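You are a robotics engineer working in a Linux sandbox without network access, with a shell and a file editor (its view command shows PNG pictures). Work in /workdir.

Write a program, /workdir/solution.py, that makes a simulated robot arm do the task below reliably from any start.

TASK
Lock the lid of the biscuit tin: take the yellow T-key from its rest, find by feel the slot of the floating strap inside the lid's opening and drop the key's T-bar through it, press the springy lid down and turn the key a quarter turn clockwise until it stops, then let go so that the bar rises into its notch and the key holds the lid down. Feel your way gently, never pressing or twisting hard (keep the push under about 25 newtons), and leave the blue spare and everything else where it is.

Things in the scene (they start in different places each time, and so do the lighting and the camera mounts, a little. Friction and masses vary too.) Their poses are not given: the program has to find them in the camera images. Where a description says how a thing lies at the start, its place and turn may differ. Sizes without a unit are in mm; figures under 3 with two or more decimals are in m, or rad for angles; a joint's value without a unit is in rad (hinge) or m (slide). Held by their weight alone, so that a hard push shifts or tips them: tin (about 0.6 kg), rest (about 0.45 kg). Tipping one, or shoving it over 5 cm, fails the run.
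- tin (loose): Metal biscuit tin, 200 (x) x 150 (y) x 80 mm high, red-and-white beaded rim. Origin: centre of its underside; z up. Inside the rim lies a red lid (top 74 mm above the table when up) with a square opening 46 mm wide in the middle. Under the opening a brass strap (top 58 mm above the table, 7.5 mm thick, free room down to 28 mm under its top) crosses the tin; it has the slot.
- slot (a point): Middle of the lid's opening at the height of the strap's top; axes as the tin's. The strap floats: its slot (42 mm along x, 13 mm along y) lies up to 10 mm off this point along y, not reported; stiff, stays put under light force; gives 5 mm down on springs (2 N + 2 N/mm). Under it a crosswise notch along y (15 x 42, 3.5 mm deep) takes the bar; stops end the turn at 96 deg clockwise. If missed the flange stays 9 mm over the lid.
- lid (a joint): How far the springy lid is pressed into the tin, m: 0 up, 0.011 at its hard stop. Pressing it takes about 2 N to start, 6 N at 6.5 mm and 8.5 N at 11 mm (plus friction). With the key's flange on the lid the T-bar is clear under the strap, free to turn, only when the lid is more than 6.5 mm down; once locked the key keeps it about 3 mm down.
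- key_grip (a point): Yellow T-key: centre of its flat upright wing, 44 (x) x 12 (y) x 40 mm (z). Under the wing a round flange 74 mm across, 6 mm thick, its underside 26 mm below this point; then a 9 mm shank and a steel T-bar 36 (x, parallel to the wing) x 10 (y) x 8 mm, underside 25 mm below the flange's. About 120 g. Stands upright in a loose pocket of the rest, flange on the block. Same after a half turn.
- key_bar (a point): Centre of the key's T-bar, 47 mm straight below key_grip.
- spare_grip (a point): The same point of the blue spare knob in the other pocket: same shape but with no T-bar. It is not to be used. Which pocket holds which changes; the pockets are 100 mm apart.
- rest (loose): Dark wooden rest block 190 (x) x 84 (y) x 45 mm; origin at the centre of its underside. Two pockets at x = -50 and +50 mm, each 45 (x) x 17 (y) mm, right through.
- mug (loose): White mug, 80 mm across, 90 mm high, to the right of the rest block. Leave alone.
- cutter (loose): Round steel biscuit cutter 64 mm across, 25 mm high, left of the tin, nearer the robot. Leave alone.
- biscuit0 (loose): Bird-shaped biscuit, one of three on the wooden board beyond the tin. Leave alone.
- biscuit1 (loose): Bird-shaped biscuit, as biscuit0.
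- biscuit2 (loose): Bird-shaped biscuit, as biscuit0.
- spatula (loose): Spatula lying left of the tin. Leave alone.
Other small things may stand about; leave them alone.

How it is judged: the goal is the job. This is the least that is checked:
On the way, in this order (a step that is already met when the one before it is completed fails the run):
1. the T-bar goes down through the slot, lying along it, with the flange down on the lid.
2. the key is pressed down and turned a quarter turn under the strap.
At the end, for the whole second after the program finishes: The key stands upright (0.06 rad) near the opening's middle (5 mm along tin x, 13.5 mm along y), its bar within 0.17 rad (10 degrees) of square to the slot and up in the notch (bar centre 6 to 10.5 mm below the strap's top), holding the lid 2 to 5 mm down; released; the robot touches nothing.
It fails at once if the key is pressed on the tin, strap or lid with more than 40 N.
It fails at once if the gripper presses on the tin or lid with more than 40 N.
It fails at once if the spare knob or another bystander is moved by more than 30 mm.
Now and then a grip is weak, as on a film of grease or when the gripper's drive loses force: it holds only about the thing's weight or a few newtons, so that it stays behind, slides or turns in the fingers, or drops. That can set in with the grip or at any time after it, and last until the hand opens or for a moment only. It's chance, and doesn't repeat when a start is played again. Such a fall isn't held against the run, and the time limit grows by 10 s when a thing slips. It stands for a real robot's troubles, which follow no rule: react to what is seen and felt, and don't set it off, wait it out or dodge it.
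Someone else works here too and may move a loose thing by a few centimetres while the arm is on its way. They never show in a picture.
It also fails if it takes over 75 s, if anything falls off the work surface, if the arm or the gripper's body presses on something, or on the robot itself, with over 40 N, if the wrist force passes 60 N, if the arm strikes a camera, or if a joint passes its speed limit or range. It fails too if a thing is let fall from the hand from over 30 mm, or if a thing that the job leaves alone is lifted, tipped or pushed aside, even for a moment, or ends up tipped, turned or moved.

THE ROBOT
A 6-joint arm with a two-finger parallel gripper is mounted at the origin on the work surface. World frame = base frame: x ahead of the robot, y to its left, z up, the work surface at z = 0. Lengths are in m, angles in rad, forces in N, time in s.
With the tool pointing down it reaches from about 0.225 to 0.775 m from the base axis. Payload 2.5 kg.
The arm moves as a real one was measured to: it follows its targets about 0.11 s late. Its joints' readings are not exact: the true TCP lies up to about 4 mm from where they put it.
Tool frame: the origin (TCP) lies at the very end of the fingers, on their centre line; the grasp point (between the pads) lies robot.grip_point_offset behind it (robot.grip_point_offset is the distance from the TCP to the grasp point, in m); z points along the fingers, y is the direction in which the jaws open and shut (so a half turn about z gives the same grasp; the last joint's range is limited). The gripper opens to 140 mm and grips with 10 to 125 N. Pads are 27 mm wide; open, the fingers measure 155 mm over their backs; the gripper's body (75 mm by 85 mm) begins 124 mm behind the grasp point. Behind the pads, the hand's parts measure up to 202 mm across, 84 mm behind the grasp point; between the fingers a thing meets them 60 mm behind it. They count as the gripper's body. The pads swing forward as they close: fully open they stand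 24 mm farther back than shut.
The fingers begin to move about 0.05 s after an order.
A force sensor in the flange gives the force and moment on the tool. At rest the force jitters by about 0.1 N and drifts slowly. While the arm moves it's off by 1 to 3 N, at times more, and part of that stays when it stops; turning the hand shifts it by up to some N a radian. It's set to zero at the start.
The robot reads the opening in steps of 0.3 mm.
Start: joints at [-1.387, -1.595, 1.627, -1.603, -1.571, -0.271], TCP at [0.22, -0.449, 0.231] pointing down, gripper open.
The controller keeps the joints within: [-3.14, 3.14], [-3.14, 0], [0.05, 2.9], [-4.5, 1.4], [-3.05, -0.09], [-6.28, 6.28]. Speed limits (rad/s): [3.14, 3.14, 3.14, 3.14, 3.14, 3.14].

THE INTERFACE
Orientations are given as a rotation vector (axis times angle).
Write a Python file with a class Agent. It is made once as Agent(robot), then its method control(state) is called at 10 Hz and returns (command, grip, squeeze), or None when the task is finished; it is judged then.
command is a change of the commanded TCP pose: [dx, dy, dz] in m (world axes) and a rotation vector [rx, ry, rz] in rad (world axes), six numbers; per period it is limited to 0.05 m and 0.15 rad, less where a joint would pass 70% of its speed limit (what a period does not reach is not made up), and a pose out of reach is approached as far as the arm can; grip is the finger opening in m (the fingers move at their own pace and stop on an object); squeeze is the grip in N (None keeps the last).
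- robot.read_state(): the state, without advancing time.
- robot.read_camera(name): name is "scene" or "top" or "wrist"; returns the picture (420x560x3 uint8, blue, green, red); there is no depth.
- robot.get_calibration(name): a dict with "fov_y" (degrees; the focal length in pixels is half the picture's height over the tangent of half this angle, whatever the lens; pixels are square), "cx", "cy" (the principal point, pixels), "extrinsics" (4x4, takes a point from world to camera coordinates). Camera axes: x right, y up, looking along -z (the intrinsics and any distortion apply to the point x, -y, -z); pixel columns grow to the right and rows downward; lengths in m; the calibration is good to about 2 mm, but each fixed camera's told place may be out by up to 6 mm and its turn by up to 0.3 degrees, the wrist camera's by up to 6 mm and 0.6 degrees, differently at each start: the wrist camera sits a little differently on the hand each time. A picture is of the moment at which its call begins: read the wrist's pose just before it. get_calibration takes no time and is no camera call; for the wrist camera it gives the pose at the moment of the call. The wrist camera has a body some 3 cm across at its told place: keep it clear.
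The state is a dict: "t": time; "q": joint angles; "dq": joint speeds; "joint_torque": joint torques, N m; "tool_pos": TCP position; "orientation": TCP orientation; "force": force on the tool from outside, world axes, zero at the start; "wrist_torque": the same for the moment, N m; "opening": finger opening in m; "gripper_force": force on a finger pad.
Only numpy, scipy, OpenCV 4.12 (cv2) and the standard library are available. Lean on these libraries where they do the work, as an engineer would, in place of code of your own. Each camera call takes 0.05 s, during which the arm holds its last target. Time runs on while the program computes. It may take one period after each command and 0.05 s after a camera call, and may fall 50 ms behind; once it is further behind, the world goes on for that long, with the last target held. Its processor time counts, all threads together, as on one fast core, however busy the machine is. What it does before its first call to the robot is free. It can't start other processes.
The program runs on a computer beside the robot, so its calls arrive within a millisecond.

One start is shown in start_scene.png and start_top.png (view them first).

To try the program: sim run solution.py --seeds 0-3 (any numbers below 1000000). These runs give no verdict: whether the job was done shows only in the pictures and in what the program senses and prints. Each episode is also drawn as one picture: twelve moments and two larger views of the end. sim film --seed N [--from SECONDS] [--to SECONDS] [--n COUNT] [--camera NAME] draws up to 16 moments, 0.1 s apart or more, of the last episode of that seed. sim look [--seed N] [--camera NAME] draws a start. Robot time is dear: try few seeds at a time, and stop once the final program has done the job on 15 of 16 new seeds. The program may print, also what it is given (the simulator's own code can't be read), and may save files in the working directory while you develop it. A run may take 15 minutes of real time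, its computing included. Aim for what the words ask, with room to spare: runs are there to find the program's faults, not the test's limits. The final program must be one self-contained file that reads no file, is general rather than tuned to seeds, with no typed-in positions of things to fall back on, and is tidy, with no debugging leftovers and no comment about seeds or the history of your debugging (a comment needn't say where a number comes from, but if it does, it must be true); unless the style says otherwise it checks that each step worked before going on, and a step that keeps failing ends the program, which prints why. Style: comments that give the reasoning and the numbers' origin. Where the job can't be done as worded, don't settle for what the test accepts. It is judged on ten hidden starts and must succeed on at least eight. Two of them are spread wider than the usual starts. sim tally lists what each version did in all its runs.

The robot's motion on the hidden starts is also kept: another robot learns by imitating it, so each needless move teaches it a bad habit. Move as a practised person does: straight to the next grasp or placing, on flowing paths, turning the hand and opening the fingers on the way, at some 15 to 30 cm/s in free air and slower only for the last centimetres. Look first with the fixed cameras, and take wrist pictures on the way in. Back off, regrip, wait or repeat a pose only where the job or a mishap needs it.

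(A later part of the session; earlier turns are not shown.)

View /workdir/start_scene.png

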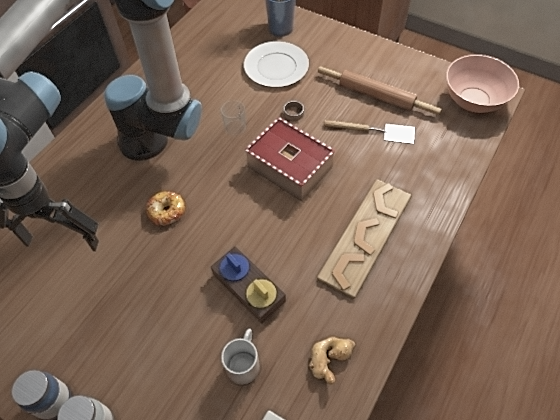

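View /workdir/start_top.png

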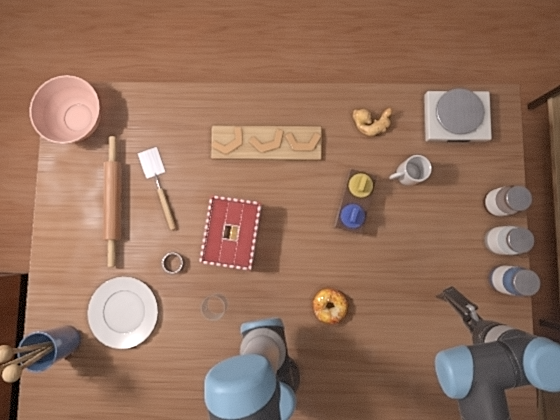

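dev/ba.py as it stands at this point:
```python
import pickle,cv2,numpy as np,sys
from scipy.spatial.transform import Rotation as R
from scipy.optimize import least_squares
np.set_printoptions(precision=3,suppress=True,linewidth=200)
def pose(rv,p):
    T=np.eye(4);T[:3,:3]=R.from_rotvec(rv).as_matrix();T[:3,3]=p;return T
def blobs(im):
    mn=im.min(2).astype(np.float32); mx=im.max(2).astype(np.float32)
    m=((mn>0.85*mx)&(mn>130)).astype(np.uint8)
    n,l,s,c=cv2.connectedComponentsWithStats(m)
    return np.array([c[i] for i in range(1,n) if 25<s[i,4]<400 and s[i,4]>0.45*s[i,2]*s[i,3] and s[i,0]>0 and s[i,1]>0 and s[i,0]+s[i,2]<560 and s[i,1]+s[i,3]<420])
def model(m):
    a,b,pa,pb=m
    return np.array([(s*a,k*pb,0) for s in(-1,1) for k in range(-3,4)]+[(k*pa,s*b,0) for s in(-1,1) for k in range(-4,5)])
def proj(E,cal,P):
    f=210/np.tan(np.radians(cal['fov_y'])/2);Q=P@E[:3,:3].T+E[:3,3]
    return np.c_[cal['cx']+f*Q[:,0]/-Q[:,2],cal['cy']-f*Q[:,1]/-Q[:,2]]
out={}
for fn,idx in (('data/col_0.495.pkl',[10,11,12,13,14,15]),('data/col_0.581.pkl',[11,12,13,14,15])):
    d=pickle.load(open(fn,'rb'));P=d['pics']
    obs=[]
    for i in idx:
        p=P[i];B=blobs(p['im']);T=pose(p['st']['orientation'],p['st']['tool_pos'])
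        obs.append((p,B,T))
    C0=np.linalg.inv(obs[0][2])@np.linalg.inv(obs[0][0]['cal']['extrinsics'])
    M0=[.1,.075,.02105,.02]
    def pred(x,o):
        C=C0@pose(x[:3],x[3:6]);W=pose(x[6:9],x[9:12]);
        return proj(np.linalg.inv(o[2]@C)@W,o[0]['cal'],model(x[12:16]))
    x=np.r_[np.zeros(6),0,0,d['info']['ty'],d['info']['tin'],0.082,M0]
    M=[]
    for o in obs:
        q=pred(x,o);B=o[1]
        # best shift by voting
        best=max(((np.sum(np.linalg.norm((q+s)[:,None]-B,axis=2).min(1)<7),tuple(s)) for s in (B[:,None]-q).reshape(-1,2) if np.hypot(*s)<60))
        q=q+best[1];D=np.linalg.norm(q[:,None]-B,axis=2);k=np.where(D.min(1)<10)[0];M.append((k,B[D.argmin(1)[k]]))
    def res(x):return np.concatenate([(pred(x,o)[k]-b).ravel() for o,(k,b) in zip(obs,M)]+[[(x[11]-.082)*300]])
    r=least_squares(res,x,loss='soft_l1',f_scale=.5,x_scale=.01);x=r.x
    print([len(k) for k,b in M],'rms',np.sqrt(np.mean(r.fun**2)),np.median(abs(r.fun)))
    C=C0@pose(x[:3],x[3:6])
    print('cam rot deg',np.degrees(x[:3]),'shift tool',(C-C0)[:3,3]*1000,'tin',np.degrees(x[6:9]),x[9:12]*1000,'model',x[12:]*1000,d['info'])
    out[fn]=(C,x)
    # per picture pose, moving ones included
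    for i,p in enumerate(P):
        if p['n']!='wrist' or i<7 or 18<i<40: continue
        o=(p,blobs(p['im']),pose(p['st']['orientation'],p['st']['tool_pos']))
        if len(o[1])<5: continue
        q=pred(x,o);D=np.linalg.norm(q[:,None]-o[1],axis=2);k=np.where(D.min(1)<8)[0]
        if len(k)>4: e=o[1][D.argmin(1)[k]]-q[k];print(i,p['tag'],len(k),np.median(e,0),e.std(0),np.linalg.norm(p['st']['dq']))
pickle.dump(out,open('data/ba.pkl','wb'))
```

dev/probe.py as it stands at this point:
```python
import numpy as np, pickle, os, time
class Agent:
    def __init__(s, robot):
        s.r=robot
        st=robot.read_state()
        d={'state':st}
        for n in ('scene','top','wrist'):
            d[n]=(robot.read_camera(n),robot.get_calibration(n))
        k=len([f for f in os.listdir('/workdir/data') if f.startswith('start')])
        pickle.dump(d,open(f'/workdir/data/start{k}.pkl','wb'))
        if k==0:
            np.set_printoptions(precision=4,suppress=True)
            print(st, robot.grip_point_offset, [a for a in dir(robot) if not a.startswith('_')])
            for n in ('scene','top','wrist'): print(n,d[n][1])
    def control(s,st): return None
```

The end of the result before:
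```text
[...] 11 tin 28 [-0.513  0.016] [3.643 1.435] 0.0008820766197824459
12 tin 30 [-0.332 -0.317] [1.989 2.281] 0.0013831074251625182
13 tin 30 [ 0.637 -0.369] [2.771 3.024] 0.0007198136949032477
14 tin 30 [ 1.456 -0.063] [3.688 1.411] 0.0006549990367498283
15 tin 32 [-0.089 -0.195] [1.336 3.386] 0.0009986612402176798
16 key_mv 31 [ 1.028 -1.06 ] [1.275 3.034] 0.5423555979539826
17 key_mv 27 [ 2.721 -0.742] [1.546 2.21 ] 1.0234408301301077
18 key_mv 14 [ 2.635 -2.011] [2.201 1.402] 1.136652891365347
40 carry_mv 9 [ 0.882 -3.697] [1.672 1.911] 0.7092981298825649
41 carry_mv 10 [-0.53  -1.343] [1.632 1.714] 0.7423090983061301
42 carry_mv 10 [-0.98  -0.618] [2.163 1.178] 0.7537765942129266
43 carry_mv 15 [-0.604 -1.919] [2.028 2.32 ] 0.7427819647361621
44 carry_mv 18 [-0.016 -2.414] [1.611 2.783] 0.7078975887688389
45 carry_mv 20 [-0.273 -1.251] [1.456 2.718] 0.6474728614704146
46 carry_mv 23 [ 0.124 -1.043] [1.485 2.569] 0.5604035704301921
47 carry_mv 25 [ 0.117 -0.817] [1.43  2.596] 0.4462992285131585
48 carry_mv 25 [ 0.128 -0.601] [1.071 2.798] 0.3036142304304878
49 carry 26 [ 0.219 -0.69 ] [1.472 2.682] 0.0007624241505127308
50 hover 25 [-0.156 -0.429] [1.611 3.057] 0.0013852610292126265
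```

```bash
cd /workdir; sed -i 's/(k\*pa,s\*b,0) for s in(-1,1) for k in range(-4,5)/((k+.25)*pa,s*b,0) for s in(-1,1) for k in range(-5,5)/; s/.02105/.02/' dev/ba.py; python3 dev/ba.py
```

```text
[34, 29, 32, 28, 32, 34] rms 0.3609429830527677 0.17586143765515772
cam rot deg [ 0.199 -0.115 -0.554] shift tool [ 0.402  4.369 -2.865] tin [-0.     0.037 25.579] [512.732 144.554  82.   ] model [99.78  74.992 20.017 20.01 ] {'key': array([ 0.495, -0.144,  0.055]), 'ky': np.float64(-0.23615439932215535), 'tin': array([0.51 , 0.154]), 'ty': np.float64(0.45972994751915053)}
7 tin_mv 15 [-0.322 -0.499] [0.402 0.458] 0.8545492885408168
8 tin_mv 28 [-0.088 -0.088] [0.206 0.225] 0.6655749319271145
9 tin_mv 34 [0.006 0.053] [0.188 0.253] 0.34686806132527315
10 tin 34 [-0.018  0.097] [0.232 0.287] 0.0013973484538156943
11 tin 29 [-0.048  0.053] [0.293 0.37 ] 0.0009725289827318746
12 tin 32 [0.014 0.104] [0.237 0.312] 0.0007421825141104112
13 tin 28 [0.005 0.038] [0.393 0.391] 0.0009353309464784148
14 tin 32 [-0.006 -0.022] [0.504 0.22 ] 0.0007642136323558862
15 tin 34 [ 0.085 -0.027] [0.381 0.517] 0.0013799898192117382
16 key_mv 34 [ 0.057 -0.011] [0.302 0.423] 0.3190428514870021
17 key_mv 31 [-0.057 -0.335] [0.315 0.315] 0.6002439839863316
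18 key_mv 16 [ 0.044 -0.475] [0.292 0.327] 0.6630306912899852
40 carry_mv 13 [-0.08  -0.738] [0.542 0.555] 0.3911668412889502
41 carry_mv 16 [-0.064 -0.843] [0.635 0.605] 0.4126406891618173
42 carry_mv 14 [-0.297 -0.556] [1.436 0.411] 0.4220085575707419
43 carry_mv 13 [-0.436 -0.498] [0.529 0.316] 0.4197017402676362
44 carry_mv 17 [-0.338 -0.43 ] [0.324 0.258] 0.4033098249093037
45 carry_mv 23 [-0.224 -0.276] [0.92  0.253] 0.3717382085900479
46 carry_mv 25 [-0.188 -0.218] [0.723 0.95 ] 0.32406145687640125
47 carry_mv 25 [-0.07  -0.128] [0.338 0.552] 0.2601330861445651
48 carry_mv 24 [-0.13  -0.022] [0.227 0.253] 0.17798747577712923
49 carry 25 [-0.055 -0.072] [0.566 0.36 ] 0.0006850013671093471
50 hover 25 [-0.054 -0.07 ] [0.665 1.135] 0.0006745840808577046
[32, 32, 30, 32, 34] rms 0.4514681182908696 0.12655399050436245
cam rot deg [0.041 0.223 0.078] shift tool [ 2.789  0.205 -4.313] tin [  0.174   0.352 -23.402] [523.606  58.367  82.001] model [99.915 74.915 19.997 20.015] {'key': array([ 0.581, -0.213,  0.055]), 'ky': np.float64(0.06179531249573804), 'tin': array([0.515, 0.069]), 'ty': np.float64(-0.40939763436573884)}
7 tin_mv 9 [-3.721 -0.324] [0.174 0.13 ] 0.7950339302527365
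8 tin_mv 16 [-3.255 -0.98 ] [0.539 0.676] 0.6013284174228657
9 tin_mv 18 [-2.497 -1.469] [0.167 0.232] 0.29864575529913473
10 tin 18 [-2.071 -1.232] [0.171 0.119] 0.001383394946115697
11 tin 32 [0.032 0.032] [0.328 0.156] 0.0008820766197824459
12 tin 32 [0.09  0.051] [0.2   0.176] 0.0013831074251625182
13 tin 30 [0.09  0.079] [0.947 0.789] 0.0007198136949032477
14 tin 32 [-0.045  0.047] [0.321 0.311] 0.0006549990367498283
15 tin 34 [-0.09  -0.063] [0.234 0.265] 0.0009986612402176798
16 key_mv 34 [ 0.769 -0.365] [0.217 0.305] 0.5423555979539826
17 key_mv 31 [ 1.151 -0.213] [0.494 0.625] 1.0234408301301077
18 key_mv 18 [1.294 0.323] [0.409 0.404] 1.136652891365347
40 carry_mv 9 [-1.447  0.638] [0.211 0.332] 0.7092981298825649
41 carry_mv 10 [-1.459  0.22 ] [0.225 0.352] 0.7423090983061301
42 carry_mv 10 [-1.521  0.288] [0.447 0.475] 0.7537765942129266
43 carry_mv 19 [-1.423  0.374] [0.18  0.238] 0.7427819647361621
44 carry_mv 22 [-1.126  0.416] [0.201 0.733] 0.7078975887688389
45 carry_mv 21 [-0.993  0.465] [0.497 0.133] 0.6474728614704146
46 carry_mv 26 [-0.709  0.402] [0.85  1.019] 0.5604035704301921
47 carry_mv 25 [-0.526  0.443] [0.729 0.155] 0.4462992285131585
48 carry_mv 25 [-0.361  0.27 ] [0.277 0.313] 0.3036142304304878
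49 carry 26 [-0.113 -0.049] [0.997 0.33 ] 0.0007624241505127308
50 hover 26 [-0.079 -0.014] [1.111 0.958] 0.0013852610292126265
```

```bash
cd /workdir; cat > dev/fing.py <<'E'
import pickle,cv2,numpy as np,sys
from scipy.optimize import least_squares
from scipy.ndimage import map_coordinates
np.set_printoptions(precision=2,suppress=True,linewidth=200)
ba=pickle.load(open('data/ba.pkl','rb'))
def proj(E,cal,P):
    f=210/np.tan(np.radians(cal['fov_y'])/2);Q=P@E[:3,:3].T+E[:3,3]
    return np.c_[cal['cx']+f*Q[:,0]/-Q[:,2],cal['cy']-f*Q[:,1]/-Q[:,2]]
def edges(m):
    xf,xb,yi,yo,z=m; E=[]
    for s in(-1,1):
        E+=[((xf,s*yi,z),(xb,s*yi,z)),((xf,s*yi,z),(xf,s*yo,z)),((xf,s*yo,z),(xf,s*yo,z-.045)),((xb,s*yi,z),(xb,s*yi,z-.04))]
    return np.array(E)
ims=[]
for fn,(C,x) in ba.items():
    d=pickle.load(open(fn,'rb'));P=d['pics'];cal=P[0]['cal']
    im=np.median([P[i]['im'] for i in (0,3,4,5)],axis=0).astype(np.uint8)
    g=im[...,2].astype(float)
    m=np.array([.0135,-.0135,.07,.0775,-.024]);E=np.linalg.inv(C)
    for it in range(3):
        obs=[]
        for k,(a,b) in enumerate(edges(m)):
            A,B=proj(E,cal,np.array([a,b]));t=(B-A)/np.linalg.norm(B-A);n=np.array([-t[1],t[0]])
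            for u in np.linspace(.2,.8,8):
                s=np.arange(-4,4.01,.25);q=A+u*(B-A)+s[:,None]*n
                pr=map_coordinates(g,q.T[::-1],order=1);gr=abs(pr[4:]-pr[:-4]);j=gr.argmax();obs.append((k,q[j+2]))
        def res(m):
            e=edges(m);r=[]
            for k,q in obs:
                A,B=proj(E,cal,e[k]);t=(B-A)/np.linalg.norm(B-A);r.append((q-A)@[-t[1],t[0]])
            return np.array(r)
        r=least_squares(res,m,loss='soft_l1',f_scale=.3,x_scale=.001);m=r.x
    print(m*1000,r.fun.reshape(8,8).mean(1))
    v=cv2.resize(im,None,fx=3,fy=3,interpolation=cv2.INTER_CUBIC)
    for e in edges(m):
        A,B=(proj(E,cal,e)*3+1).round().astype(int);cv2.line(v,tuple(A),tuple(B),(0,255,0),1)
    ims.append(v[680:1200])
cv2.imwrite('m.png',np.vstack(ims))
E
python3 dev/fing.py
```

View /workdir/m.png

```text
[ 14.48 -10.97  69.14  75.43 -32.17] [-0.8   0.28  0.57  0.06 -0.53  0.75  0.33  0.11]
[ 13.98 -11.82  69.47  76.06 -31.16] [-0.54  0.45  0.22  0.2  -0.6   0.3   0.22  0.6 ]
```

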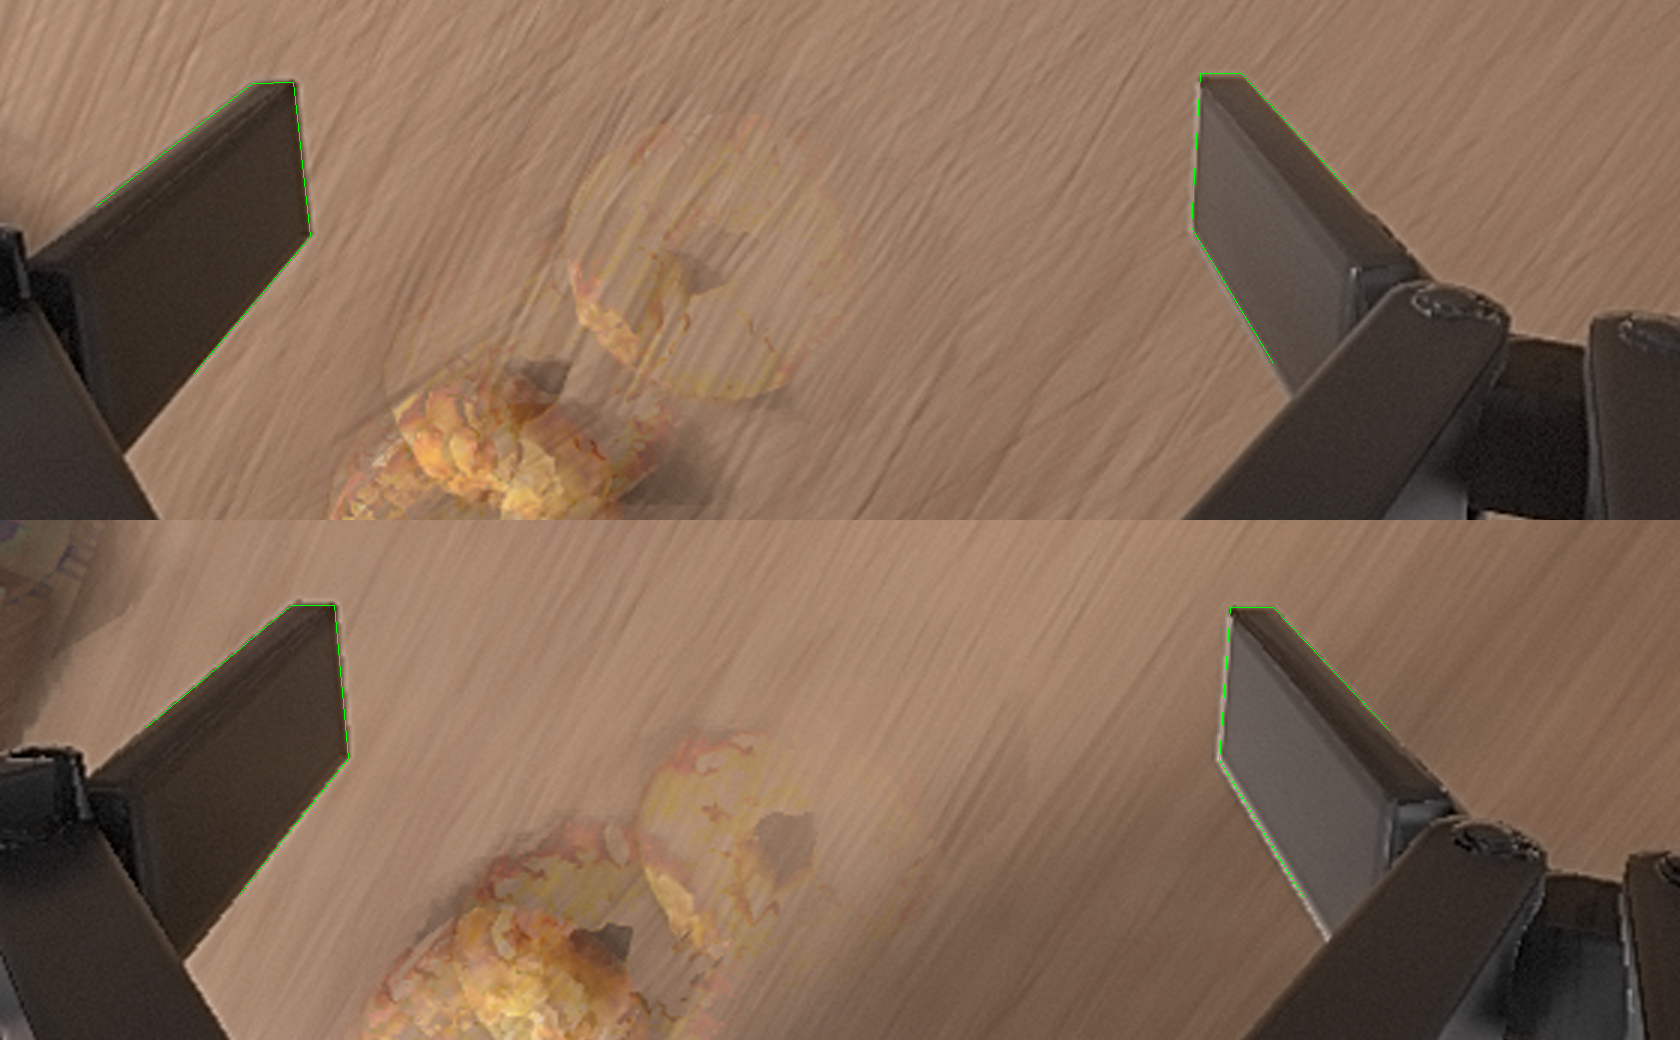

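```bash
cd /workdir; cat > dev/vision.py <<'E'
import itertools

import cv2
import numpy as np
from scipy.ndimage import map_coordinates
from scipy.optimize import least_squares
from scipy.spatial import cKDTree
from scipy.spatial.transform import Rotation

cv2.setNumThreads(1)        # all threads count against the time budget anyway

MM = 0.001
DEG = np.pi / 180

# Heights and sizes from the task description. The key's frame has its origin at key_grip.
LID_Z, STRAP_Z, REST_Z = 74 * MM, 58 * MM, 45 * MM
FLANGE_R, FLANGE_TOP, FLANGE_UNDER, BAR_UNDER = 37 * MM, 20 * MM, 26 * MM, 51 * MM
FLANGE = np.array([(FLANGE_R * np.cos(a), FLANGE_R * np.sin(a), -z)
                   for a in np.arange(48) * np.pi / 24 for z in (FLANGE_TOP, FLANGE_UNDER)])
WING = np.array(list(itertools.product((-22, 22), (-6, 6), (-20, 20)))) * MM

# Centres of the rim's white beads in the tin's frame, measured from wrist pictures. The long
# sides start with white and end with red, so a half turn does not map the beads onto themselves.
BEAD_Z = 81 * MM
BEADS = np.array([(x, y, 0) for x in (-100, 100) for y in range(-60, 61, 20)]
                 + [(x, y, 0) for y in (-75, 75) for x in range(-95, 86, 20)]) * MM
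ON_SHORT_SIDE = np.arange(len(BEADS)) < 14

# Outline of one fully open pad as the wrist camera sees it (tool frame; the other is its mirror
# image). 140 mm opening and 27 mm width are given; the rest was measured from wrist pictures.
PAD = np.array([(13.5, 76.6, -69), (13.5, 76.6, -24), (13.5, 70, -24),
                (-13.5, 70, -24), (-13.5, 70, -64)]) * MM


def matrix(pose):
    """4x4 transform of a pose (x, y, z, yaw, pitch, roll)."""
    T = np.eye(4)
    T[:3, :3] = Rotation.from_euler("ZYX", pose[3:]).as_matrix()
    T[:3, 3] = pose[:3]
    return T


def pose_of(T):
    return np.r_[T[:3, 3], Rotation.from_matrix(T[:3, :3]).as_euler("ZYX")]


def apply(T, points):
    return points @ T[:3, :3].T + T[:3, 3]


def wrap(angle, period=2 * np.pi):
    return (angle + period / 2) % period - period / 2


def sample(image, pixels):
    return map_coordinates(image, [pixels[..., 1], pixels[..., 0]], order=1, mode="nearest")


class View:
    """A picture and the pinhole camera that took it; `camera` takes camera to world points."""

    def __init__(self, image, calibration, camera):
        self.image, self.camera, self.inverse = image, camera, np.linalg.inv(camera)
        self.focal = image.shape[0] / 2 / np.tan(calibration["fov_y"] * DEG / 2)
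        self.centre = np.array([calibration["cx"], calibration["cy"]])
        self.hue, self.saturation, self.value = cv2.split(
            cv2.cvtColor(cv2.GaussianBlur(image, (3, 3), 0), cv2.COLOR_BGR2HSV))

    def project(self, points):
        p = apply(self.inverse, points)
        return self.centre + self.focal * p[:, :2] * (1, -1) / -p[:, 2:]

    def on_plane(self, pixels, z):
        """World x, y of the pixels if they lie at height z."""
        p = (np.atleast_2d(pixels) - self.centre) * (1, -1) / self.focal
        rays = np.c_[p, -np.ones(len(p))] @ self.camera[:3, :3].T
        return self.camera[:2, 3] + rays[:, :2] * (z - self.camera[2, 3]) / rays[:, 2:]

    def inside(self, pixels, margin=3):
        return np.all((pixels > margin) & (pixels < np.array(self.image.shape[1::-1]) - margin), axis=1)

    def patches(self, colour, z):
        """(centre, long side, short side, yaw, area) of each patch of a colour laid out at height z."""
        low, high = {"yellow": (21, 38), "blue": (105, 125), "red": (168, 183)}[colour]
        mask = ((self.hue.astype(np.int16) - low) % 180 <= high - low) & (self.saturation > 85) & (self.value > 45)
        found = []
        for contour in cv2.findContours(mask.astype(np.uint8), cv2.RETR_EXTERNAL, cv2.CHAIN_APPROX_SIMPLE)[0]:
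            if cv2.contourArea(contour) > 60:
                outline = self.on_plane(contour[:, 0], z).astype(np.float32)
                centre, (a, b), angle = cv2.minAreaRect(outline)
                yaw = wrap((angle + 90 * (b > a)) * DEG, np.pi)
                found.append((np.array(centre), max(a, b), min(a, b), yaw, cv2.contourArea(outline)))
        return found

    def yellowness(self):
        """Excess green: about 100 on the key, 0 on wood and fingers, negative on red and blue."""
        return self.image.astype(np.float32) @ np.float32([-1, 2, -1])


def find_edges(image, pixels, normals, reach):
    """Offset along each normal of the steepest fall in `image` within `reach` pixels, and its size."""
    offsets = np.arange(-reach - 1, reach + 1.1, 0.5)
    profile = sample(image, pixels[:, None] + offsets[:, None] * normals[:, None])
    fall = profile[:, :-4] - profile[:, 4:]
    rows, best = np.arange(len(fall)), fall[:, 1:-1].argmax(axis=1) + 1
    before, peak, after = fall[rows, best - 1], fall[rows, best], fall[rows, best + 1]
    vertex = (after - before) / (2 * np.maximum(2 * peak - before - after, 1e-3))
    return offsets[best + 2] + 0.5 * np.clip(vertex, -1, 1), peak


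def robust_fit(residuals, start, prior, sigma, pixel_scale):
    """Least squares that shrugs off stray edges. Entries with sigma 0 stay as they are."""
    free = sigma > 0

    def full(x):
        params = start.copy()
        params[free] += x * sigma[free]
        return params

    def cost(x):
        params = full(x)
        r = residuals(params) / pixel_scale
        return np.r_[np.sign(r) * np.sqrt(np.log1p(r * r)), (params - prior)[free] / sigma[free]]

    return full(least_squares(cost, np.zeros(free.sum()), method="lm", xtol=1e-3, ftol=1e-3).x)


def calibrate_mount(view):
    """True wrist camera pose in the tool frame, from the outline of the open pads.

    `view` is in the tool frame. The told pose is out by up to 6 mm, more than the slot allows.
    Returns the pose and the share of the outline that it explains.
    """
    darkness = -view.image[..., 2].astype(np.float32)
    along = np.linspace(0.2, 0.8, 8)[:, None, None]
    points, normals, shifts = [], [], []
    for side in (-1, 1):
        corners = PAD * (1, side, 1)
        pixels = view.project(corners)
        normal = np.diff(pixels, axis=0)[:, ::-1] * (1, -1)
        normal *= np.sign(np.sum(normal * (pixels[1:] - pixels.mean(axis=0)), axis=1, keepdims=True))
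        points.append((corners[:-1] + along * np.diff(corners, axis=0)).reshape(-1, 3))
        normals.append(np.tile(normal / np.linalg.norm(normal, axis=1, keepdims=True), (len(along), 1)))
        # 6 mm and 0.6 degrees move a pad by up to about 22 pixels.
        grid = np.mgrid[-24:25, -24:25].reshape(2, -1).T
        moved = view.project(points[-1]) + grid[:, None]
        contrast = sample(darkness, moved - 1.5 * normals[-1]) - sample(darkness, moved + 1.5 * normals[-1])
        shifts.append(np.tile(grid[np.clip(contrast, 0, 50).sum(axis=1).argmax()], (len(moved[0]), 1)))
    points, normals = np.vstack(points), np.vstack(normals)
    pixels = view.project(points) + np.vstack(shifts)
    error, sigma = np.zeros(6), np.array([3 * MM] * 3 + [0.3 * DEG] * 3)
    for reach in (3, 2):
        offset, contrast = find_edges(darkness, pixels, normals, reach)
        edges, seen = pixels + offset[:, None] * normals, contrast > 15

        def residuals(e):
            return np.sum((view.project(apply(matrix(e), points)) - edges) * normals, axis=1)[seen]

        rough = robust_fit(residuals, error, np.zeros(6), sigma, 6.0) if reach == 3 else error
        error = robust_fit(residuals, rough, np.zeros(6), sigma, 1.0)
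        pixels = view.project(apply(matrix(error), points))
    return np.linalg.inv(matrix(error)) @ view.camera, np.sum(np.abs(residuals(error)) < 1) / len(points)


def key_outline(view, pose):
    """Points (key frame) on the silhouette of flange and wing, with their outward image normals."""
    T, hulls = matrix(pose), []
    for part in (FLANGE, WING):
        pixels = view.project(apply(T, part))
        order = cv2.convexHull(pixels.astype(np.float32), returnPoints=False)[:, 0]
        side = np.roll(pixels[order], -1, axis=0) - pixels[order]
        normal = side[:, ::-1] * (1, -1) / np.linalg.norm(side, axis=1, keepdims=True)
        hulls.append((part[order], pixels[order], normal))
    points, normals = [], []
    for (corners, _, normal), (_, other, other_normal) in zip(hulls, hulls[::-1]):
        side = np.roll(corners, -1, axis=0) - corners
        counts = np.maximum(1, np.linalg.norm(side, axis=1) // (2.4 * MM)).astype(int)
        index = np.repeat(np.arange(len(side)), counts)
        p = corners[index] + side[index] * np.concatenate([(np.arange(n) + 0.5) / n for n in counts])[:, None]
        outside = np.sum((view.project(apply(T, p))[:, None] - other) * other_normal, axis=2).max(axis=1) > 1
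        points.append(p[outside])
        normals.append(normal[index][outside])
    return np.vstack(points), np.vstack(normals)


def fit_key(view, guess, sigma, reaches=(10, 4, 2)):
    """Key pose whose silhouette lies on the yellow edges, and the share of it that does."""
    yellowness, pose = view.yellowness(), guess.copy()
    for reach in reaches:
        points, normals = key_outline(view, pose)
        pixels = view.project(apply(matrix(pose), points))
        offset, contrast = find_edges(yellowness, pixels, normals, reach)
        edges, seen = pixels + offset[:, None] * normals, (contrast > 25) & view.inside(pixels)

        def residuals(p):
            return np.sum((view.project(apply(matrix(p), points)) - edges) * normals, axis=1)[seen]

        pose = robust_fit(residuals, pose, guess, sigma, reach / 4)
    return pose, np.sum(np.abs(residuals(pose)) < 1) / len(points)


def wing_yaw(view, pose, span):
    """Yaw of an upright key, within `span` of the pose's, from the shading along the wing's long edges."""
    grey = cv2.GaussianBlur(view.image[..., 1].astype(np.float32), (3, 3), 0)
    edges = np.array([(x, y, z) for y in (-6, 6) for z in (-20, 20) for x in np.linspace(-19, 19, 16)]) * MM
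    yaws, scores = pose[3] + np.arange(-span, span, DEG), []
    for yaw in yaws:
        pixels = view.project(apply(matrix(np.r_[pose[:3], yaw, 0, 0]), edges)).reshape(4, 16, 2)
        along = pixels[:, -1:] - pixels[:, :1]
        normal = along[..., ::-1] * (1, -1) / np.linalg.norm(along, axis=2, keepdims=True)
        across = sample(grey, pixels + np.arange(-3, 4)[:, None, None, None] * normal)
        # The median along an edge ignores whatever crosses only part of it.
        scores.append(np.abs(np.median(across[2:] - across[:-2], axis=2)).max(axis=0).sum())
    return yaws[np.argmax(np.convolve(scores, [1, 2, 3, 2, 1], "same"))]


def track_tin(view, guess):
    """Pose of the rim (x, y, z, yaw, 0, 0) from its white beads, or None if too few are seen."""
    blue, green, red = cv2.split(view.image)
    least, most = cv2.min(cv2.min(blue, green), red), cv2.max(cv2.max(blue, green), red)
    white = (least > 0.8 * most) & (least > 110)
    _, _, stats, centres = cv2.connectedComponentsWithStats(white.astype(np.uint8))
    size = stats[:, 4] * ((view.camera[2, 3] - BEAD_Z) / view.focal / MM) ** 2      # a bead is 10 x 8 mm
    centres = centres[(size > 30) & (size < 150) & (stats[:, 4] > 0.4 * stats[:, 2] * stats[:, 3])
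                      & view.inside(centres, 10)]
    spots = view.on_plane(centres, guess[2])
    near = np.linalg.norm(spots - guess[:2], axis=1) < 0.2
    centres, spots = centres[near], spots[near]
    steps = np.array([spots[i] - spots[j] for i, j in cKDTree(spots).query_pairs(22 * MM)]).reshape(-1, 2)
    steps = steps[np.linalg.norm(steps, axis=1) > 18 * MM]
    if len(steps) < 6:
        return None
    # Neighbouring beads give the yaw up to quarter turns; every pairing of a spot with a bead then
    # votes for a centre. The beads repeat every 20 mm, so a short and a long side must both be seen.
    turn = np.median(wrap(np.arctan2(steps[:, 1], steps[:, 0]) - guess[3], np.pi / 2))
    options = []
    for yaw in guess[3] + turn + np.array([0, np.pi]):
        votes = (spots[:, None] - apply(matrix([0, 0, 0, yaw, 0, 0]), BEADS)[:, :2]).reshape(-1, 2)
        counts = cKDTree(votes).query_ball_point(votes, 4 * MM, return_length=True)
        agree = np.linalg.norm(votes - votes[counts.argmax()], axis=1) < 4 * MM
        options.append((counts.max(), yaw, votes[agree].mean(axis=0), *np.divmod(np.flatnonzero(agree), len(BEADS))))
    _, yaw, centre, spot, bead = max(options, key=lambda option: option[0])
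    if min(ON_SHORT_SIDE[bead].sum(), (~ON_SHORT_SIDE[bead]).sum()) < 4:
        return None

    def residuals(p):
        return (view.project(apply(matrix(p), BEADS[bead])) - centres[spot]).ravel()

    pose = np.r_[centre, guess[2], yaw, 0, 0]
    pose = robust_fit(residuals, pose, pose, np.array([10 * MM] * 3 + [5 * DEG, 0.5 * DEG, 0.5 * DEG]), 0.7)
    return np.r_[pose[:4], 0, 0] if np.median(np.abs(residuals(pose))) < 0.8 else None
E
cat > dev/t1.py <<'E'
import sys,pickle,time;sys.path.insert(0,'dev')
from vision import *
np.set_printoptions(precision=2,suppress=True,linewidth=200)
def tool(st):
    T=np.eye(4);T[:3,:3]=Rotation.from_rotvec(st['orientation']).as_matrix();T[:3,3]=st['tool_pos'];return T
U=np.array([MM]*3+[DEG]*3)
for k in range(8):
    d=pickle.load(open(f'data/start{k}.pkl','rb'))
    im,cal=d['wrist'];C0=np.linalg.inv(tool(d['state']))@np.linalg.inv(cal['extrinsics'])
    t=time.time();C,q=calibrate_mount(View(im,cal,C0));t=time.time()-t
    print(k,(C-C0)[:3,3]/MM,Rotation.from_matrix(C[:3,:3]@C0[:3,:3].T).as_rotvec()/DEG,q,round(t,3))
    for n in('top','scene'):
        v=View(d[n][0],d[n][1],np.linalg.inv(d[n][1]['extrinsics']))
        for c,z in(('red',LID_Z),('yellow',.055),('blue',.055)):
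            print('    ',n,c,[(tuple((p[0]/MM).round().astype(int).tolist()),round(p[1]/MM),round(p[2]/MM),round(p[3]/DEG),round(p[4]/MM/MM)) for p in v.patches(c,z) if np.hypot(*p[0])<.85])
ba=pickle.load(open('data/ba.pkl','rb'))
for fn,(Cb,x) in ba.items():
    d=pickle.load(open(fn,'rb'));P=d['pics'];p=P[0]
    C0=np.linalg.inv(tool(p['st']))@np.linalg.inv(p['cal']['extrinsics'])
    for i in (3,4,5,0):
        C,q=calibrate_mount(View(P[i]['im'],p['cal'],C0));print('mount',(C-C0)[:3,3]/MM,q,'tcp seen diff vs BA',(C@np.linalg.inv(Cb))[:3,3]/MM)
    tin=np.r_[d['info']['tin'],BEAD_Z,d['info']['ty'],0,0];key=np.r_[d['info']['key'][:2],.071,d['info']['ky'],0,0]
    for i,p in enumerate(P):
        if p['n']!='wrist':continue
        t=time.time();T=tool(p['st']);v=View(p['im'],p['cal'],T@C);r=track_tin(v,tin);s=f"{i} {p['tag']} {time.time()-t:.3f}"
        if r is not None: s+=f" tin {(r/U)[:4]}"
        t=time.time()
        if 18<=i<=28:
            g=key.copy();ps=[q for q in v.patches('yellow',.055) if q[4]>2000e-6]
            if ps: g[:2]=ps[0][0]
            k,q=fit_key(v,g,np.array([10,10,5,0,0,0])*U);y=wing_yaw(v,k,30*DEG);s+=f" key {(k/U)[:4]} {q:.2f} yaw {y/DEG:.1f} {time.time()-t:.3f}"
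        if i>28:
            v=View(p['im'],p['cal'],np.diag([1,-1,-1,1.])@C)
            k,q=fit_key(v,np.array([0,0,.012,0,0,0]),np.array([5,1,5,0,3,0])*U);s+=f" held {(k/U)} {q:.2f} {time.time()-t:.3f}"
        print(s)
E
python3 dev/t1.py
```

```text
0 [0.84 4.52 2.9 ] [-0.08  0.08  0.21] 0.75 0.026
     top red [((509, 155), 197, 148, 26, 26590)]
     top yellow [((495, -144), 78, 75, 89, 4650)]
     top blue [((40, 703), 86, 25, -57, 1064), ((113, 728), 81, 23, -87, 984), ((591, -169), 67, 66, -2, 3501)]
     scene red [((514, 149), 196, 148, 26, 26104)]
     scene yellow [((505, -161), 80, 69, 2, 2742)]
     scene blue [((601, -180), 68, 67, 85, 3517)]
1 [ 2.88 -0.33  1.69] [ 0.23  0.01 -0.26] 0.734375 0.019
     top red [((515, 68), 203, 152, -23, 27591)]
     top yellow [((581, -214), 64, 64, 1, 3219)]
     top blue [((54, 693), 84, 22, -52, 1277), ((124, 711), 60, 20, -89, 748), ((481, -218), 67, 66, -89, 3530)]
     scene red [((505, 77), 201, 148, -23, 26557)]
     scene yellow [((576, -209), 69, 65, -57, 3326)]
     scene blue [((476, -217), 66, 64, -56, 3253)]
2 [-1.6   0.61  4.85] [0.02 0.01 0.04] 0.75 0.018
     top red [((522, 5), 202, 147, 4, 26897)]
     top yellow [((588, -322), 54, 50, 0, 2068)]
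     top blue [((48, 688), 83, 21, -51, 1052), ((118, 707), 62, 15, -89, 666), ((489, -311), 66, 65, 46, 3315)]
     scene red [((520, 10), 195, 146, 5, 25951)]
     scene yellow [((590, -322), 62, 61, -57, 2986)]
     scene blue [((492, -310), 63, 62, 32, 3011)]
3 [ 1.69 -0.9   3.63] [-0.17  0.06  0.39] 0.765625 0.018
     top red [((484, 55), 199, 150, -28, 26938)]
     top yellow [((617, -265), 74, 72, -46, 4166)]
     top blue [((51, 699), 83, 22, -53, 1167), ((122, 725), 80, 21, -86, 873), ((517, -273), 65, 65, -1, 3388)]
     scene red [((458, 43), 194, 95, -29, 9673)]
     scene yellow [((610, -266), 60, 59, -58, 2649)]
     scene blue [((508, -275), 63, 62, 32, 3020)]
4 [-2.7   0.6  -2.12] [-0.03  0.01  0.33] 0.75 0.018
     top red [((537, 36), 201, 150, -24, 27268)]
     top yellow [((591, -267), 64, 62, -45, 3084)]
     top blue [((48, 694), 84, 22, -55, 1172), ((118, 711), 62, 18, -89, 796), ((687, -273), 66, 65, 72, 3249)]
     scene red [((531, 44), 200, 148, -23, 26635)]
     scene yellow [((594, -269), 67, 63, -57, 3148)]
     scene blue [((690, -272), 62, 61, 33, 2976)]
5 [-6.21 -0.62  0.45] [ 0.2   0.02 -0.35] 0.625 0.019
     top red [((488, 54), 201, 152, -12, 26624)]
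     top yellow [((479, -319), 69, 66, -2, 3471)]
     top blue [((50, 691), 84, 26, -52, 1387), ((119, 719), 85, 25, -85, 1054), ((381, -293), 71, 67, 89, 3771)]
     scene red [((486, 54), 199, 149, -12, 26385)]
     scene yellow [((482, -327), 71, 64, -38, 3309)]
     scene blue [((384, -300), 65, 64, 32, 3243)]
6 [-1.29 -1.64  6.34] [-0.27  0.11  0.21] 0.75 0.018
     top red [((519, 27), 198, 150, -7, 26819)]
     top yellow [((532, -286), 69, 69, 1, 3672)]
     top blue [((40, 688), 78, 22, -50, 1051), ((107, 716), 75, 21, -89, 1022), ((442, -253), 59, 58, -45, 2740)]
     scene red [((541, 31), 151, 148, 85, 8025)]
     scene yellow [((538, -285), 64, 64, -73, 3086)]
     scene blue [((446, -252), 57, 56, 31, 2434)]
7 [0.04 0.92 3.54] [-0.34 -0.15  0.42] 0.796875 0.018
     top red [((525, 147), 204, 154, -16, 27319)]
     top yellow [((402, -249), 67, 67, -88, 3584)]
     top blue [((44, 690), 83, 24, -54, 1243), ((113, 717), 81, 20, -86, 1036), ((495, -274), 68, 68, 2, 3687)]
     scene red [((473, 143), 110, 86, -19, 4783)]
     scene yellow [((399, -247), 71, 70, -62, 3350)]
     scene blue [((493, -271), 64, 62, 28, 3076)]
mount [0.84 4.57 3.  ] 0.875 tcp seen diff vs BA [-0.15 -0.11  5.64]
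mount [0.94 4.85 3.17] 0.71875 tcp seen diff vs BA [-0.1  -0.16  5.77]
mount [1.31 3.99 3.19] 0.71875 tcp seen diff vs BA [-0.13 -0.14  5.7 ]
mount [0.8  4.51 2.86] 0.75 tcp seen diff vs BA [-0.11 -0.06  5.53]
0 start 0.003
3 tin_mv 0.002
4 tin_mv 0.002
5 tin_mv 0.002
6 tin_mv 0.002
7 tin_mv 0.005 tin [512.05 144.99  78.27  25.72]
8 tin_mv 0.006 tin [511.95 145.16  76.51  25.86]
9 tin_mv 0.007 tin [512.08 144.8   76.25  25.87]
10 tin 0.007 tin [512.09 144.69  76.21  25.91]
11 tin 0.007 tin [512.89 144.9   76.47  25.88]
12 tin 0.007 tin [512.45 144.84  76.29  25.86]
13 tin 0.007 tin [512.49 144.38  76.35  25.93]
14 tin 0.007 tin [512.6  144.3   76.26  25.92]
15 tin 0.008 tin [512.44 144.53  76.34  25.87]
16 key_mv 0.008 tin [512.37 144.59  76.47  25.85]
17 key_mv 0.006 tin [512.15 144.8   76.48  25.84]
18 key_mv 0.005 tin [512.16 144.74  77.16  25.76] key [ 498.7  -156.71   59.77  -13.53] 0.73 yaw -13.5 0.014
19 key_mv 0.002 key [ 499.08 -153.88   63.35  -13.53] 0.83 yaw -14.5 0.013
20 key 0.002 key [ 499.18 -153.12   63.81  -13.53] 0.85 yaw -14.5 0.013
21 key_mv 0.002 key [ 499.11 -153.13   63.85  -13.53] 0.86 yaw -14.5 0.014
22 key_mv 0.002 key [ 499.08 -153.18   63.57  -13.53] 0.85 yaw -15.5 0.014
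23 key_mv 0.002 key [ 499.23 -153.24   64.3   -13.53] 0.85 yaw -15.5 0.013
24 key 0.002 key [ 499.27 -153.22   64.03  -13.53] 0.81 yaw -15.5 0.014
25 key_mv 0.002 key [ 499.09 -153.22   63.39  -13.53] 0.81 yaw -15.5 0.014
26 key_mv 0.002 key [ 499.13 -153.25   63.74  -13.53] 0.76 yaw -14.5 0.014
27 key_mv 0.002 key [ 499.16 -153.38   63.94  -13.53] 0.72 yaw -15.5 0.014
28 key 0.002 key [ 499.22 -153.38   63.97  -13.53] 0.72 yaw -15.5 0.014
29 grip 0.002 held [ 5.64  0.51  4.41  0.   -2.61  0.  ] 0.64 0.009
30 lift_mv 0.002 held [ 5.99  0.35  3.94  0.   -1.29  0.  ] 0.57 0.008
31 lift_mv 0.002 held [ 6.08  0.32  4.17  0.   -1.39  0.  ] 0.66 0.008
32 lift_mv 0.002 held [ 6.04  0.36  4.25  0.   -1.8   0.  ] 0.66 0.008
33 lift 0.002 held [ 6.06  0.37  4.29  0.   -1.81  0.  ] 0.65 0.009
34 carry_mv 0.002 held [ 5.96  0.38  4.34  0.   -2.14  0.  ] 0.65 0.008
35 carry_mv 0.002 held [ 5.8   0.35  4.45  0.   -2.56  0.  ] 0.65 0.008
36 carry_mv 0.002 held [ 5.81  0.33  4.59  0.   -2.61  0.  ] 0.67 0.008
37 carry_mv 0.002 held [ 6.01  0.33  4.5   0.   -2.12  0.  ] 0.69 0.009
38 carry_mv 0.002 held [ 6.24  0.35  4.41  0.   -1.54  0.  ] 0.70 0.009
39 carry_mv 0.005 tin [513.29 143.55  78.96  25.35] held [ 6.28  0.33  4.5   0.   -1.54  0.  ] 0.71 0.009
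40 carry_mv 0.005 tin [512.6  144.41  77.91  25.59] held [ 6.41  0.32  4.35  0.   -1.15  0.  ] 0.71 0.009
41 carry_mv 0.005 tin [512.42 144.68  77.51  25.68] held [ 6.29  0.29  4.37  0.   -1.46  0.  ] 0.72 0.010
42 carry_mv 0.006 tin [512.4  144.82  77.14  25.69] held [7.17 0.36 3.77 0.   1.18 0.  ] 0.75 0.008
43 carry_mv 0.003 held [7.15 0.32 3.7  0.   1.21 0.  ] 0.75 0.009
44 carry_mv 0.006 tin [512.17 144.86  76.82  25.88] held [7.09 0.31 3.82 0.   0.85 0.  ] 0.76 0.009
45 carry_mv 0.006 tin [512.2  144.85  76.7   25.88] held [7.08 0.28 3.63 0.   0.98 0.  ] 0.77 0.009
46 carry_mv 0.006 tin [512.24 144.85  76.59  25.87] held [7.14 0.24 3.84 0.   1.1  0.  ] 0.75 0.008
47 carry_mv 0.006 tin [512.35 144.75  76.64  25.87] held [7.22 0.21 3.98 0.   1.03 0.  ] 0.77 0.009
48 carry_mv 0.007 tin [512.34 144.73  76.65  25.87] held [7.2  0.19 3.94 0.   0.95 0.  ] 0.77 0.009
49 carry 0.007 tin [512.27 144.65  76.19  25.87] held [7.16 0.18 3.91 0.   0.94 0.  ] 0.77 0.009
50 hover 0.006 tin [512.45 144.66  76.3   25.88] held [7.16 0.21 3.88 0.   0.85 0.  ] 0.77 0.009
mount [ 2.91 -0.33  1.72] 0.734375 tcp seen diff vs BA [-0.1  -0.18  5.96]
mount [ 2.94 -0.23  1.53] 0.75 tcp seen diff vs BA [-0.13 -0.17  5.75]
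mount [ 2.98 -0.41  1.22] 0.71875 tcp seen diff vs BA [-0.09 -0.17  5.45]
mount [ 2.86 -0.4   1.66] 0.734375 tcp seen diff vs BA [-0.07 -0.17  5.94]
0 start 0.002
3 tin_mv 0.002
4 tin_mv 0.002
5 tin_mv 0.002
6 tin_mv 0.002
7 tin_mv 0.007 tin [506.42  69.07  77.   -23.08]
8 tin_mv 0.009 tin [506.76  68.52  76.38 -23.1 ]
9 tin_mv 0.007 tin [506.93  68.    75.94 -23.14]
10 tin 0.007 tin [506.72  67.6   76.13 -23.15]
11 tin 0.009 tin [523.87  58.49  75.99 -23.17]
12 tin 0.010 tin [523.65  58.51  76.11 -23.16]
13 tin 0.009 tin [523.43  58.43  75.84 -23.17]
14 tin 0.010 tin [523.37  58.43  75.8  -23.16]
15 tin 0.011 tin [523.65  58.67  75.97 -23.16]
16 key_mv 0.010 tin [523.6   58.07  76.13 -23.11]
17 key_mv 0.011 tin [523.4   57.56  76.68 -23.08]
18 key_mv 0.009 tin [522.91  57.08  77.14 -23.03] key [ 575.03 -216.58   64.37    3.54] 0.71 yaw 0.5 0.025
19 key_mv 0.003 key [ 573.99 -215.98   61.58    3.54] 0.79 yaw 0.5 0.022
20 key 0.003 key [ 573.27 -214.49   61.14    3.54] 0.81 yaw -0.5 0.020
21 key_mv 0.004 key [ 572.95 -214.56   59.78    3.54] 0.80 yaw 0.5 0.016
22 key_mv 0.003 key [ 572.85 -214.6    59.94    3.54] 0.85 yaw -0.5 0.020
23 key_mv 0.003 key [ 572.77 -214.63   60.16    3.54] 0.79 yaw -0.5 0.016
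24 key 0.002 key [ 572.68 -214.54   60.37    3.54] 0.72 yaw 0.5 0.015
25 key_mv 0.002 key [ 572.64 -214.73   60.18    3.54] 0.79 yaw 1.5 0.015
26 key_mv 0.002 key [ 572.64 -214.63   60.49    3.54] 0.72 yaw 0.5 0.015
27 key_mv 0.002 key [ 572.52 -214.56   60.58    3.54] 0.68 yaw -0.5 0.015
28 key 0.002 key [ 572.4  -214.4    60.61    3.54] 0.69 yaw -0.5 0.015
29 grip 0.002 held [-8.88  1.02  0.6   0.    1.18  0.  ] 0.47 0.010
30 lift_mv 0.002 held [-7.69  0.4   2.98  0.    2.24  0.  ] 0.50 0.010
31 lift_mv 0.002 held [-8.48  0.88  1.41  0.    1.21  0.  ] 0.49 0.009
32 lift_mv 0.002 held [-8.29  0.88  1.53  0.    1.21  0.  ] 0.46 0.009
33 lift 0.002 held [-8.98  1.16 -0.02  0.    0.25  0.  ] 0.47 0.011
34 carry_mv 0.002 held [-8.84  1.06  0.23  0.    0.38  0.  ] 0.48 0.010
35 carry_mv 0.002 held [-8.45  0.91  1.24  0.    0.96  0.  ] 0.47 0.010
36 carry_mv 0.002 held [-8.35  0.87  1.36  0.    1.33  0.  ] 0.50 0.011
37 carry_mv 0.003 held [-7.91  0.54  2.32  0.    1.2   0.  ] 0.48 0.010
38 carry_mv 0.003 held [-8.46  0.78  1.27  0.    1.6   0.  ] 0.50 0.010
39 carry_mv 0.003 held [-8.49  0.86  1.2   0.    1.63  0.  ] 0.45 0.010
40 carry_mv 0.005 tin [523.14  58.67  77.2  -23.26] held [-8.65  0.96  1.01  0.    1.47  0.  ] 0.43 0.009
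41 carry_mv 0.005 tin [523.09  59.07  76.58 -23.28] held [-8.81  0.94  0.9   0.    1.35  0.  ] 0.42 0.008
42 carry_mv 0.003 held [-8.45  1.29  1.68  0.    1.98  0.  ] 0.43 0.012
43 carry_mv 0.006 tin [523.07  59.15  76.7  -23.2 ] held [-8.58  1.14  1.39  0.    1.3   0.  ] 0.46 0.008
44 carry_mv 0.006 tin [523.15  59.19  76.56 -23.22] held [-8.73  1.08  1.05  0.    1.13  0.  ] 0.42 0.009
45 carry_mv 0.006 tin [523.18  59.3   76.13 -23.23] held [-8.64  0.91  1.22  0.    1.07  0.  ] 0.43 0.010
46 carry_mv 0.006 tin [523.31  59.13  76.31 -23.21] held [-7.72  0.36  3.15  0.    1.85  0.  ] 0.59 0.010
47 carry_mv 0.006 tin [523.34  59.07  76.13 -23.21] held [-7.63  0.53  3.07  0.    1.15  0.  ] 0.58 0.010
48 carry_mv 0.006 tin [523.43  58.97  75.96 -23.21] held [-7.67  0.51  3.04  0.    1.08  0.  ] 0.58 0.010
49 carry 0.007 tin [523.59  58.67  76.08 -23.17] held [-7.57  0.5   3.15  0.    0.99  0.  ] 0.55 0.012
50 hover 0.007 tin [523.64  58.7   75.8  -23.17] held [-7.61  0.49  3.17  0.    1.25  0.  ] 0.54 0.013
```

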